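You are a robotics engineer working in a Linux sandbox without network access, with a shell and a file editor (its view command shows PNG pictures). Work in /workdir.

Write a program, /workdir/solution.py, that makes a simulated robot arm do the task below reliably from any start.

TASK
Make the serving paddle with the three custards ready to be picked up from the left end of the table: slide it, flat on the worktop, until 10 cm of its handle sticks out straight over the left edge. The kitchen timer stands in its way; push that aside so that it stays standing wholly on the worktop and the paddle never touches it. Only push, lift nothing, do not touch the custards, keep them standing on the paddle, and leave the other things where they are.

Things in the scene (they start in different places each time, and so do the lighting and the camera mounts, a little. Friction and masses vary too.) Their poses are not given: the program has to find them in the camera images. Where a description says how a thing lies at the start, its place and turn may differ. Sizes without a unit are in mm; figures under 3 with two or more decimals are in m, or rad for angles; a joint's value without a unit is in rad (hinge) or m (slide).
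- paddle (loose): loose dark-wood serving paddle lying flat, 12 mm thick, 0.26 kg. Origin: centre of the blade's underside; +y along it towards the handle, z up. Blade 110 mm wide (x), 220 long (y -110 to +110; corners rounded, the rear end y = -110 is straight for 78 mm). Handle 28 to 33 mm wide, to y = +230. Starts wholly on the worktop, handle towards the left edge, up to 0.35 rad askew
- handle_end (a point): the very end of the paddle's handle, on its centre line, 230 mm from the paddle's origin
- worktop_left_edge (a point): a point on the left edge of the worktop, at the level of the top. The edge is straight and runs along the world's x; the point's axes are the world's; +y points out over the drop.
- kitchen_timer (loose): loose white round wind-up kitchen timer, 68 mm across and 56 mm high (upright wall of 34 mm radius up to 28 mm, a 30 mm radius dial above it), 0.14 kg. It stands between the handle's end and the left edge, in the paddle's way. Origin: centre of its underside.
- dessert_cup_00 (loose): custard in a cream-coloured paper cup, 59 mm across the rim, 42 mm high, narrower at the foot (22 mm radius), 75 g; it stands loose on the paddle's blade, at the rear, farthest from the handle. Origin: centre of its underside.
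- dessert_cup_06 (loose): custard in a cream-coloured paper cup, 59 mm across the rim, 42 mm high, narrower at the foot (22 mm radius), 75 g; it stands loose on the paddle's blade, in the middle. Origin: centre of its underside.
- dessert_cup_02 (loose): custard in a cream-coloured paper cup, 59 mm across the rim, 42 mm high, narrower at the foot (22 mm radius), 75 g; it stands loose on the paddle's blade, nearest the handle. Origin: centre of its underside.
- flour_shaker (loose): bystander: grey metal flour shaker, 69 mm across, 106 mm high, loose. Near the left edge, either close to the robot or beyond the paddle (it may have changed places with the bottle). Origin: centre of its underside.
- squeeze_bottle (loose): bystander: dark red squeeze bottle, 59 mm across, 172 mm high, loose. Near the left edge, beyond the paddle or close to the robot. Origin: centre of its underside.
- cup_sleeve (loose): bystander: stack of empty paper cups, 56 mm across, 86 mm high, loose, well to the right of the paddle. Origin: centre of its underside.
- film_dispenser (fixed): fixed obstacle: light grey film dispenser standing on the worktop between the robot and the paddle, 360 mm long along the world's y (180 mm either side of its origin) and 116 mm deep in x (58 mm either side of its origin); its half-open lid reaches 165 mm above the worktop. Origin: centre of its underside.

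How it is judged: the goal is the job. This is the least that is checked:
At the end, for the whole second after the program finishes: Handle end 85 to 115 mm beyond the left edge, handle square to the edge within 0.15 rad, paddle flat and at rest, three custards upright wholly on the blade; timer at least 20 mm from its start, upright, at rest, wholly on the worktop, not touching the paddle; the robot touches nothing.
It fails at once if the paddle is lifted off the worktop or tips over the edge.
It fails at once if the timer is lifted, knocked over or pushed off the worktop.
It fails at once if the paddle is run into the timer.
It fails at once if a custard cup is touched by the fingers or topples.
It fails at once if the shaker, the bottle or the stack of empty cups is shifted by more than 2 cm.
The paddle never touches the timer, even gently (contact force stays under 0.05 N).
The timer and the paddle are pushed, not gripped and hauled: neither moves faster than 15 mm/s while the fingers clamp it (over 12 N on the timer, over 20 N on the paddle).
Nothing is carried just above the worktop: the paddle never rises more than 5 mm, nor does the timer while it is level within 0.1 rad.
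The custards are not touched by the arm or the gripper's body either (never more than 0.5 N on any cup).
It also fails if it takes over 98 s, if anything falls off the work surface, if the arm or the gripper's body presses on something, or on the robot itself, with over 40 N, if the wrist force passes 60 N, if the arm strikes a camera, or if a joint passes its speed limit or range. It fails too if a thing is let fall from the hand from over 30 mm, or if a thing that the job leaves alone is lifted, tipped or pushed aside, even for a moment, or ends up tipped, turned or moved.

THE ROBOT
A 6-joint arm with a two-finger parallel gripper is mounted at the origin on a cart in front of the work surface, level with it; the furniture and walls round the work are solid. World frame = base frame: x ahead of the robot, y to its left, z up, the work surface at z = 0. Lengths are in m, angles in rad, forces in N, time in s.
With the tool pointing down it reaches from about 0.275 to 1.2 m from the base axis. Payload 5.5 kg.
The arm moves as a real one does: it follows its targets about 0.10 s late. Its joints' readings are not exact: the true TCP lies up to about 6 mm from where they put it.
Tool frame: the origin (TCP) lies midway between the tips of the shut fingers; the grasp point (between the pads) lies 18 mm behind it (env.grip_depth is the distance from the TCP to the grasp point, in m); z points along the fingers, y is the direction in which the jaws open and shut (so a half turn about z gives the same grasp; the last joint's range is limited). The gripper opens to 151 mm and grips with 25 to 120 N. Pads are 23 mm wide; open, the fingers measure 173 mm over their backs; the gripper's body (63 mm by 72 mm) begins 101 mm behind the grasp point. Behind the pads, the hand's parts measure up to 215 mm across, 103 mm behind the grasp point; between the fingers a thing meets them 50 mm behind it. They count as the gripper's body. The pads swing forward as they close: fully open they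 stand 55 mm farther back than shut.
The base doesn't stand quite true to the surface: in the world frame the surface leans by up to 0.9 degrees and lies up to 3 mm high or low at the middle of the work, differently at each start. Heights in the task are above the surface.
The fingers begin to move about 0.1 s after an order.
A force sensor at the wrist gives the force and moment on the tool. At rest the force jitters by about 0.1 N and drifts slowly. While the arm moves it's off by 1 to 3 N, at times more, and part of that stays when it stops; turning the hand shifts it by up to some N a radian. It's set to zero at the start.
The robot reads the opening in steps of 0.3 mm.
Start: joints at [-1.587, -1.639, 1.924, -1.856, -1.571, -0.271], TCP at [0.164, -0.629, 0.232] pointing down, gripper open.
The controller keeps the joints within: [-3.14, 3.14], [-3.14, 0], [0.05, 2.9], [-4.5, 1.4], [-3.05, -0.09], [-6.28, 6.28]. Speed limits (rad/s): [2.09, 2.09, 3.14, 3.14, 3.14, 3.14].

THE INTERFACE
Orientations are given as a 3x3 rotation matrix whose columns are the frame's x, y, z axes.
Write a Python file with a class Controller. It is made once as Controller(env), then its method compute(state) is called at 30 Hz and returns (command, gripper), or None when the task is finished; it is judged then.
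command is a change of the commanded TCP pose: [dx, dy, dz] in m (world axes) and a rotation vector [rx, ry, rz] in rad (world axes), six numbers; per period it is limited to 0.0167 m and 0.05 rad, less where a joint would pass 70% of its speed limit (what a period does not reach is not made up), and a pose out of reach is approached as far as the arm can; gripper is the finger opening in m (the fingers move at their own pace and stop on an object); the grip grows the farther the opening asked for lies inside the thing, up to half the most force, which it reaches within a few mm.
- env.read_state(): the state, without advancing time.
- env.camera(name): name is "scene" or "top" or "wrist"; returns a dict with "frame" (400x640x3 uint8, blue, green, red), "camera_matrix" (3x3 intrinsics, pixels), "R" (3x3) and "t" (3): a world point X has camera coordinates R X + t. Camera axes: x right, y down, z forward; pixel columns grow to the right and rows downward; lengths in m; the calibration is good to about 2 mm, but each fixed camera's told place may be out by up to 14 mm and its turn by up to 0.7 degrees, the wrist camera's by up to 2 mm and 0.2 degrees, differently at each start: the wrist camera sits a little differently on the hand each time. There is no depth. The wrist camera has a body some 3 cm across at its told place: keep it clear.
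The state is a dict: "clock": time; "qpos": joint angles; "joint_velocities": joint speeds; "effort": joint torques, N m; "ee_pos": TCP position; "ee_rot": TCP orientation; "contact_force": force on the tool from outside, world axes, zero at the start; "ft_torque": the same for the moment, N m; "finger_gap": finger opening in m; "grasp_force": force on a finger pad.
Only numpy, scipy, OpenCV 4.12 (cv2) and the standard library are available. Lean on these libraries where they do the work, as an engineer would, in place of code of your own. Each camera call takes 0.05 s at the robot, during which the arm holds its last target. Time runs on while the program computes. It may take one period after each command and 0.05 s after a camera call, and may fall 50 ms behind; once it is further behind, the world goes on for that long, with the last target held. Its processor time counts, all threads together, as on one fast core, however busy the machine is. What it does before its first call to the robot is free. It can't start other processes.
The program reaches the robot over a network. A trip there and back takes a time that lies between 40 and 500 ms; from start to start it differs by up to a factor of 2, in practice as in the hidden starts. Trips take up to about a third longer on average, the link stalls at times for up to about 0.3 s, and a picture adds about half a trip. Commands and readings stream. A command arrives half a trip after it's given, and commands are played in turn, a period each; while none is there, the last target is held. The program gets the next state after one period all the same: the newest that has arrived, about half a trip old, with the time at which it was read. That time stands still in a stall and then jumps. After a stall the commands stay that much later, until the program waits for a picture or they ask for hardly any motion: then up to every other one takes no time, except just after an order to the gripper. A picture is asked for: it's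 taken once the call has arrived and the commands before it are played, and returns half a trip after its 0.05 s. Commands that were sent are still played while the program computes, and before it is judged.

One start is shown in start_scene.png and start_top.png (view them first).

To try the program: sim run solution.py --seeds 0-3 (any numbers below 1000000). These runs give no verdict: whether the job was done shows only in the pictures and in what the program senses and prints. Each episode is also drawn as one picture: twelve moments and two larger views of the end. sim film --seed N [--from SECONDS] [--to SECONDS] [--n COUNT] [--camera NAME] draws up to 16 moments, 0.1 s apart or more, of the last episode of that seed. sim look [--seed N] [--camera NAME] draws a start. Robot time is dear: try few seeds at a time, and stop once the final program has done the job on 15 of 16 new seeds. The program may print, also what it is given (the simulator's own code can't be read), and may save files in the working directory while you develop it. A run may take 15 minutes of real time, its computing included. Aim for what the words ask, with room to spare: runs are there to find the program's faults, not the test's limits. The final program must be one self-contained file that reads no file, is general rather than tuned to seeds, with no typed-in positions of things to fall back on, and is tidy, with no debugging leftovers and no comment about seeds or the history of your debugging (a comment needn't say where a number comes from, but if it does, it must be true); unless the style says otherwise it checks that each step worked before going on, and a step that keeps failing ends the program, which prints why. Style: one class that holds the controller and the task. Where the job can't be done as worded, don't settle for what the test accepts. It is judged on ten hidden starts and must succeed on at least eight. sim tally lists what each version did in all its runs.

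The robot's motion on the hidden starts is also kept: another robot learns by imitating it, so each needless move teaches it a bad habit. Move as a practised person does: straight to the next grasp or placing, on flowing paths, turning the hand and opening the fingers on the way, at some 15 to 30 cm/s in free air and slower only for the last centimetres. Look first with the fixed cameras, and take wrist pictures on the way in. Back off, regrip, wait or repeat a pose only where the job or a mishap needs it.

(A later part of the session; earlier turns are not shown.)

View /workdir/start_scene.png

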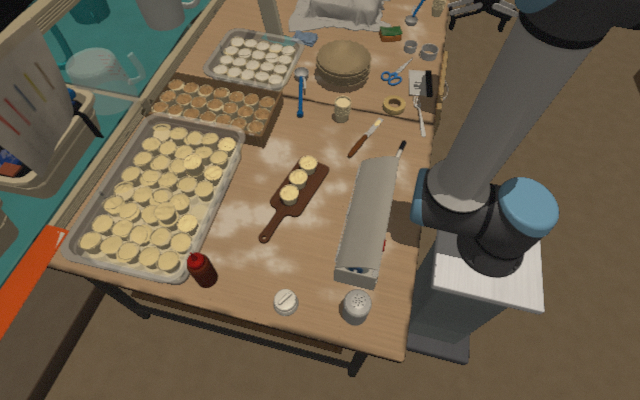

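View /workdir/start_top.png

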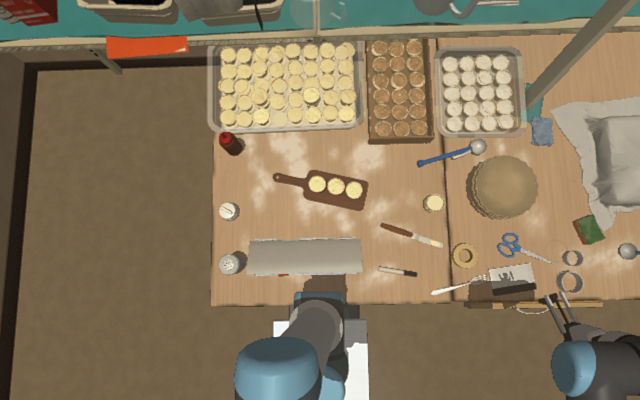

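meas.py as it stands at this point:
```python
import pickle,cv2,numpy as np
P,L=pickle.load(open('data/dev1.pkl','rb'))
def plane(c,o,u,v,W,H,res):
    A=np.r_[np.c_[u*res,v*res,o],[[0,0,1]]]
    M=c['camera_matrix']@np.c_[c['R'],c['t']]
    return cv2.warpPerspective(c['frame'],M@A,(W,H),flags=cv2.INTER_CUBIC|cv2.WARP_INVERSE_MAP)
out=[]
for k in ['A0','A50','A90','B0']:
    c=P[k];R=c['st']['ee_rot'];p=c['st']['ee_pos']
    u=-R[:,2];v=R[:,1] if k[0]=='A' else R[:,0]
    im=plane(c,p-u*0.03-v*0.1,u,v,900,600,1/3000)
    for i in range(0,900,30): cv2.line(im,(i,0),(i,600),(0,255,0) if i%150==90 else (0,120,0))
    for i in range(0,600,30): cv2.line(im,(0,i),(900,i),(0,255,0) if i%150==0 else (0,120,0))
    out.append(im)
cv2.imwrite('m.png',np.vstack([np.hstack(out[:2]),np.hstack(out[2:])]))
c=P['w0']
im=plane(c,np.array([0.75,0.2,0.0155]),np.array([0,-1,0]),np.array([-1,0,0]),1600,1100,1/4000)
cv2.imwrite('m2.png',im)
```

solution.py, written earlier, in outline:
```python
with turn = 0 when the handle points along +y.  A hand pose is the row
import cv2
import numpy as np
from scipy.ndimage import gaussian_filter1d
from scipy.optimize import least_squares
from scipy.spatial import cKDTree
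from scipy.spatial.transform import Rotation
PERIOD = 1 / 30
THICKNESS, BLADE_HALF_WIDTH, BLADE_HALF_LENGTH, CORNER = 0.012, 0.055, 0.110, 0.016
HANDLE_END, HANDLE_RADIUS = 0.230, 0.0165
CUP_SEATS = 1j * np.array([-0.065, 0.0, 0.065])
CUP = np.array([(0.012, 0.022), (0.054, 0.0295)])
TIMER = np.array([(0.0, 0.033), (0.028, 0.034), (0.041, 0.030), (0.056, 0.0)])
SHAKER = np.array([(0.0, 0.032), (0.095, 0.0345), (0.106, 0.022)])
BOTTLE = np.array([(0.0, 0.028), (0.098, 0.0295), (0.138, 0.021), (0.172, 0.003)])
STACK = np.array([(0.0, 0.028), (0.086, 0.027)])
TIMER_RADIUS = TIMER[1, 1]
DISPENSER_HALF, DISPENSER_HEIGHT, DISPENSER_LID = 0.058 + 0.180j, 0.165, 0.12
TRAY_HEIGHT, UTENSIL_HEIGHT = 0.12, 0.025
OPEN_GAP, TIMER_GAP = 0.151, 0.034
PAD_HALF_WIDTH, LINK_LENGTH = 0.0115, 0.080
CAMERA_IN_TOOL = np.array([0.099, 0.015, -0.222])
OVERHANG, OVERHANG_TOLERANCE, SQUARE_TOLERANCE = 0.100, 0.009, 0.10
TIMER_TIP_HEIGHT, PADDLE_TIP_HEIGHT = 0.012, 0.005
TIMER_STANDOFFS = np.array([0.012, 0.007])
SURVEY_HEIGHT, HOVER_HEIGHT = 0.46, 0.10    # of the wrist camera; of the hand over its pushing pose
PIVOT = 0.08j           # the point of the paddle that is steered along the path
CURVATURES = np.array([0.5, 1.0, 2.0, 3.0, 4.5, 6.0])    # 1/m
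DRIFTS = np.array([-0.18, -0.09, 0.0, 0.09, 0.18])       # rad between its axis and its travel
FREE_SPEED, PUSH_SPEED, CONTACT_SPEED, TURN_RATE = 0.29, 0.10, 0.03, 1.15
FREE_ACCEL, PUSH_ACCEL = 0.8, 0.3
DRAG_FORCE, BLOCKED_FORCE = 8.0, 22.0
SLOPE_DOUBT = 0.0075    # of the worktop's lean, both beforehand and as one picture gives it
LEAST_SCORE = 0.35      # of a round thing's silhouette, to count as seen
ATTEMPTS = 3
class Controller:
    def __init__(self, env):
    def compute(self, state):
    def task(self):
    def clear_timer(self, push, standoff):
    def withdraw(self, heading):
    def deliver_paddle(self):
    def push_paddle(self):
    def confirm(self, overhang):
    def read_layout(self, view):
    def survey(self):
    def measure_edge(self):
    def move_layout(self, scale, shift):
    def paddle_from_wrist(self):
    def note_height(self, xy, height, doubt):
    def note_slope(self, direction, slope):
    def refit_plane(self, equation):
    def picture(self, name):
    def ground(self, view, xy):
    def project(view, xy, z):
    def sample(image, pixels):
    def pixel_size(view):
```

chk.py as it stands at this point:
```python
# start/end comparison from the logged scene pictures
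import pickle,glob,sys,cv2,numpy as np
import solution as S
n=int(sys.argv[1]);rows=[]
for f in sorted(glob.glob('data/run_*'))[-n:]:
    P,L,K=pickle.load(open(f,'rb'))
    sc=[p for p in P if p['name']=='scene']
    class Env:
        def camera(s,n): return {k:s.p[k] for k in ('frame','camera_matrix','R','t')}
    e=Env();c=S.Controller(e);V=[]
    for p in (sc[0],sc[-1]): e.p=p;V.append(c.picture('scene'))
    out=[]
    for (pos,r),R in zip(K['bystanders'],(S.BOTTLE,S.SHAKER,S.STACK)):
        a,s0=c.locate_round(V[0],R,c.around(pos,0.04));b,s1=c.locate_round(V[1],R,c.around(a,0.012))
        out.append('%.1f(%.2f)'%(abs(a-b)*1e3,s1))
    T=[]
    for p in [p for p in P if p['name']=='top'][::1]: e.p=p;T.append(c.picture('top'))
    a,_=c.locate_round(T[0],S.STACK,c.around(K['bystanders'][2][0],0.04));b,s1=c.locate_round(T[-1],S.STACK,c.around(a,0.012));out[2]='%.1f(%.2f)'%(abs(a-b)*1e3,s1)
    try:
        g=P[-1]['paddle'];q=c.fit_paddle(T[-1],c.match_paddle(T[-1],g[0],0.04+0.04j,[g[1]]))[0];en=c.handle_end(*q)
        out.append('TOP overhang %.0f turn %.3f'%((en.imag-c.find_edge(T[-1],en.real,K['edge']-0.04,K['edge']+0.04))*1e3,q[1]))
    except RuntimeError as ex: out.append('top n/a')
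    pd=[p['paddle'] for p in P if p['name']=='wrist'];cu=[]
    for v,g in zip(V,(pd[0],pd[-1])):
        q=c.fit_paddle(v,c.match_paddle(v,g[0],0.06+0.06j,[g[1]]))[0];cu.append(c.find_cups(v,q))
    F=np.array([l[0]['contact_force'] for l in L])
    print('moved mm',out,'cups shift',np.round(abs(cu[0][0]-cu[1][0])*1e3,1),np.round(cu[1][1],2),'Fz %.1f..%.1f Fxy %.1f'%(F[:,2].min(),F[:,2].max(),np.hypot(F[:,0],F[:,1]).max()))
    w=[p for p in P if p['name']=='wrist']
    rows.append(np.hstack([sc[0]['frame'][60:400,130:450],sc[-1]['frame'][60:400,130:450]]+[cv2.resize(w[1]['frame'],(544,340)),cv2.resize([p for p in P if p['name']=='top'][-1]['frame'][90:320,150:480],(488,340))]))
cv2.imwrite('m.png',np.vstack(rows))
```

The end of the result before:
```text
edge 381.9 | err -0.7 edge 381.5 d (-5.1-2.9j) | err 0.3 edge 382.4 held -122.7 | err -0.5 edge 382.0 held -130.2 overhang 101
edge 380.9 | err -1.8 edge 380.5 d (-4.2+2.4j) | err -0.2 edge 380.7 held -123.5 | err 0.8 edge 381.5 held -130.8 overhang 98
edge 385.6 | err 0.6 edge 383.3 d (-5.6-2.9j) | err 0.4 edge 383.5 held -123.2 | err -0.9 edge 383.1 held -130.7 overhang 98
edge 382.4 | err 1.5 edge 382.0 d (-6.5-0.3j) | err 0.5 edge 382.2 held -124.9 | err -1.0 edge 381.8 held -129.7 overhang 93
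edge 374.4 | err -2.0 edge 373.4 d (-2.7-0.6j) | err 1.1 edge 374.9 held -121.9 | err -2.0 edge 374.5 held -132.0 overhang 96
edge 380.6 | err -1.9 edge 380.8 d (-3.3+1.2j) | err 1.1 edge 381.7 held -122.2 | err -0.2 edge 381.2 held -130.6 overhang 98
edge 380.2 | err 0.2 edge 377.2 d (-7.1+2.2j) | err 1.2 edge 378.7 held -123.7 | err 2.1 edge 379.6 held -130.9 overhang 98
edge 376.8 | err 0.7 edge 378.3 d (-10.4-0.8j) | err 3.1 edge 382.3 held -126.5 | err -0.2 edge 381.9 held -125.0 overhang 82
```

```bash
cd /workdir; sed -i "s/pd=\[p\['paddle'\] for p in P if p\['name'\]=='wrist'\]/pd=[p['paddle'] for p in P if p['name']=='wrist']/" chk.py; sim run run.py --seeds 46,110,25,200 | grep -v drawn; python3 chk.py 4
```

```text
seed 46: ran (22.49 s, 0.14 s of it while the program computed)
  peaks (forces smoothed over 0.04 s; joint_speed as a share of its limit): {'wrist_N': 6.09, 'joint_speed': 0.48}
  printed:
      t=3.9 o=(0.610,-0.249) turn 0.089 | vs guess (0.4,2.5) -0.000 | h 10.0 (pred 0.0) slope 0.0453 | held (-10.1,370.2) twist -1.660 edge 0.3641
      stance [0.046+0.j    0.3  +0.j    0.008-0.124j 0.005+0.j   ] push (-0.077+0.059j) 0.012 timer (0.543+0.227j) edge 0.3765
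    Timer pushed 89 mm; the paddle will pass it by 30 mm.
      timer miss (7.9-3.4j)
      t=10.1 o=(0.600,-0.252) turn 0.099 | vs guess (-10.7,-0.5) 0.000 | h 5.6 (pred 5.9) slope -0.0119 | held (18.6,-129.7) twist -0.000 edge 0.3765
      t=14.4 o=(0.583,-0.032) turn 0.002 | vs guess (0.8,2.8) 0.002 | h 2.0 (pred 4.6) slope -0.0083 | held (7.0,-126.9) twist -0.002 edge 0.3795
      t=18.8 o=(0.582,0.256) turn -0.000 | vs guess (-0.6,3.3) -0.000 | h -0.3 (pred -0.8) slope -0.0049 | held (8.6,-132.4) twist 0.000 edge 0.3830
    Handle 104 mm over the edge (scene camera: 107 mm), -0.000 rad from square.
    Done.
      TRUTH overhang 102.9 turn 0.002
seed 110: ran (20.07 s, 0.09 s of it while the program computed)
  peaks (forces smoothed over 0.04 s; joint_speed as a share of its limit): {'wrist_N': 2.93, 'joint_speed': 0.35}
  printed:
      t=3.8 o=(0.630,-0.038) turn 0.012 | vs guess (1.7,-1.9) 0.013 | h 6.9 (pred 0.0) slope 0.0187 | held (-105.5,166.6) twist -1.583 edge 0.3726
      stance [0.06 +0.j    0.   +0.j    0.   -0.122j 0.009+0.j   ] push (-0.024+0.041j) 0.012 timer (0.477+0.256j) edge 0.3752
    Timer pushed 47 mm; the paddle will pass it by 85 mm.
      timer miss (-0.4-1.3j)
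      t=10.0 o=(0.627,-0.038) turn 0.013 | vs guess (-3.0,-0.5) 0.001 | h 6.8 (pred 4.1) slope 0.0035 | held (2.8,-130.0) twist -0.001 edge 0.3752
      t=13.3 o=(0.627,0.085) turn 0.013 | vs guess (0.9,0.7) 0.001 | h 5.7 (pred 6.7) slope 0.0049 | held (-1.0,-122.2) twist -0.001 edge 0.3737
      t=16.5 o=(0.625,0.246) turn -0.003 | vs guess (-0.7,1.5) -0.003 | h 7.8 (pred 6.0) slope -0.0090 | held (1.0,-132.0) twist 0.003 edge 0.3745
    Handle 102 mm over the edge (scene camera: 95 mm), -0.003 rad from square.
    Done.
      TRUTH overhang 93.0 turn -0.005
seed 25: ran (23.26 s, 0.26 s of it while the program computed)
  peaks (forces smoothed over 0.04 s; joint_speed as a share of its limit): {'wrist_N': 3.83, 'joint_speed': 0.34}
  printed:
      t=3.9 o=(0.578,-0.287) turn -0.080 | vs guess (-0.5,-1.2) 0.003 | h 5.4 (pred 0.0) slope 0.0185 | held (-62.2,405.7) twist -1.491 edge 0.3670
      stance [0.072+0.j    0.24 +0.j    0.   -0.125j 0.009+0.j   ] push (-0.097+0j) 0.012 timer (0.582+0.287j) edge 0.3810
    Timer pushed 98 mm; the paddle will pass it by 46 mm.
      timer miss (-0.5+0.8j)
      t=10.6 o=(0.569,-0.290) turn -0.079 | vs guess (-8.8,-1.6) 0.000 | h 5.3 (pred 3.1) slope -0.0056 | held (8.6,-131.6) twist -0.000 edge 0.3810
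      t=15.2 o=(0.587,-0.055) turn -0.069 | vs guess (-0.0,0.8) 0.009 | h 3.0 (pred 4.5) slope -0.0070 | held (-1.1,-125.7) twist -0.009 edge 0.3810
      t=19.8 o=(0.607,0.254) turn 0.002 | vs guess (-0.8,0.7) 0.002 | h 1.9 (pred 1.1) slope -0.0064 | held (0.5,-134.6) twist -0.002 edge 0.3833
    Handle 101 mm over the edge (scene camera: 104 mm), +0.002 rad from square.
    Done.
      TRUTH overhang 102.6 turn 0.002
seed 200: ran (18.97 s, 0.07 s of it while the program computed)
  peaks (forces smoothed over 0.04 s; joint_speed as a share of its limit): {'wrist_N': 3.93, 'joint_speed': 0.54}
  printed:
      t=3.7 o=(0.536,0.007) turn -0.209 | vs guess (0.7,-1.0) 0.015 | h 3.3 (pred 0.0) slope 0.0070 | held (-63.0,102.2) twist -1.361 edge 0.3648
      stance [0.06 +0.j    0.   +0.j    0.   -0.122j 0.009+0.j   ] push (-0.044+0.018j) 0.012 timer (0.47+0.284j) edge 0.3757
    Timer pushed 49 mm; the paddle will pass it by 60 mm.
      timer miss (-0.8+2.2j)
      t=9.1 o=(0.531,0.007) turn -0.210 | vs guess (-5.2,-0.4) -0.001 | h 2.2 (pred 2.0) slope 0.0013 | held (5.2,-129.1) twist 0.001 edge 0.3757
      t=12.2 o=(0.557,0.111) turn -0.104 | vs guess (0.9,1.8) 0.002 | h 2.6 (pred 2.2) slope -0.0025 | held (-1.0,-123.4) twist -0.002 edge 0.3752
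      t=15.1 o=(0.570,0.247) turn -0.001 | vs guess (-0.8,2.0) -0.001 | h 2.9 (pred 2.5) slope 0.0022 | held (0.8,-132.5) twist 0.001 edge 0.3751
    Handle 102 mm over the edge (scene camera: 91 mm), -0.001 rad from square.
    Done.
      TRUTH overhang 94.0 turn 0.001
4 run
moved mm ['0.7(0.71)', '0.0(0.85)', '0.5(0.86)', 'TOP overhang 98 turn -0.020'] cups shift [1.5 2.1 1.5] [0.79 0.87 0.99] Fz -2.4..3.6 Fxy 5.7
moved mm ['0.0(0.89)', '0.0(0.93)', '0.7(0.90)', 'TOP overhang 100 turn -0.013'] cups shift [1.3 1.4 2. ] [0.69 0.88 1.  ] Fz -2.0..2.7 Fxy 4.3
moved mm ['1.1(0.70)', '0.7(0.78)', '1.5(0.85)', 'TOP overhang 112 turn 0.003'] cups shift [1.5 5.5 2. ] [0.74 0.71 0.83] Fz -2.1..6.1 Fxy 4.2
moved mm ['0.5(0.83)', '1.5(0.77)', '1.0(0.83)', 'TOP overhang 94 turn -0.018'] cups shift [1.7 1.9 1.7] [0.91 0.87 1.  ] Fz -1.9..3.3 Fxy 4.3
```

```bash
cd /workdir; cat > ev.py <<'E'
import glob,pickle,numpy as np,cv2
import solution as S
from meas import plane
ims=[]
for f in sorted(glob.glob('data/run_*'))[-4:]:
    P,L,K=pickle.load(open(f,'rb'));W=[p for p in P if p['name']=='wrist']
    print(K['plane'],K['edge'],W[0]['pose'].round(3),W[-1]['pose'].round(3))
    for p in (W[0],W[-1]):
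        z=K['plane']@[0.58,0.38,1]
        im=plane(p,np.array([0.75,0.43,z]),np.array([0,-1,0]),np.array([-1,0,0]),230,1000,0.0004)
        u=int((0.43-K['edge'])/0.0004)
        for r in range(0,1000,60): cv2.line(im,(u,r),(u,r+10),(0,255,0))
        ims.append(im)
cv2.imwrite('m.png',np.hstack(ims))
E
python3 ev.py
```

View /workdir/m.png

```text
[0.00093778 0.01236297 0.00584098] 0.3740256546364547 [0.523 0.128 0.243 0.    0.   ] [0.625 0.344 0.2   1.571 0.   ]
[-0.00043402  0.00517184  0.00273394] 0.3749945339434377 [0.496 0.12  0.238 0.    0.   ] [0.57  0.345 0.2   1.571 0.   ]
[ 0.00398565 -0.00671056 -0.00053026] 0.3823218762520026 [0.567 0.119 0.238 0.    0.   ] [0.582 0.352 0.2   1.571 0.   ]
[-0.00072408 -0.00425868  0.0032291 ] 0.38263684680601406 [0.548 0.122 0.238 0.    0.   ] [0.607 0.353 0.2   1.571 0.   ]
```

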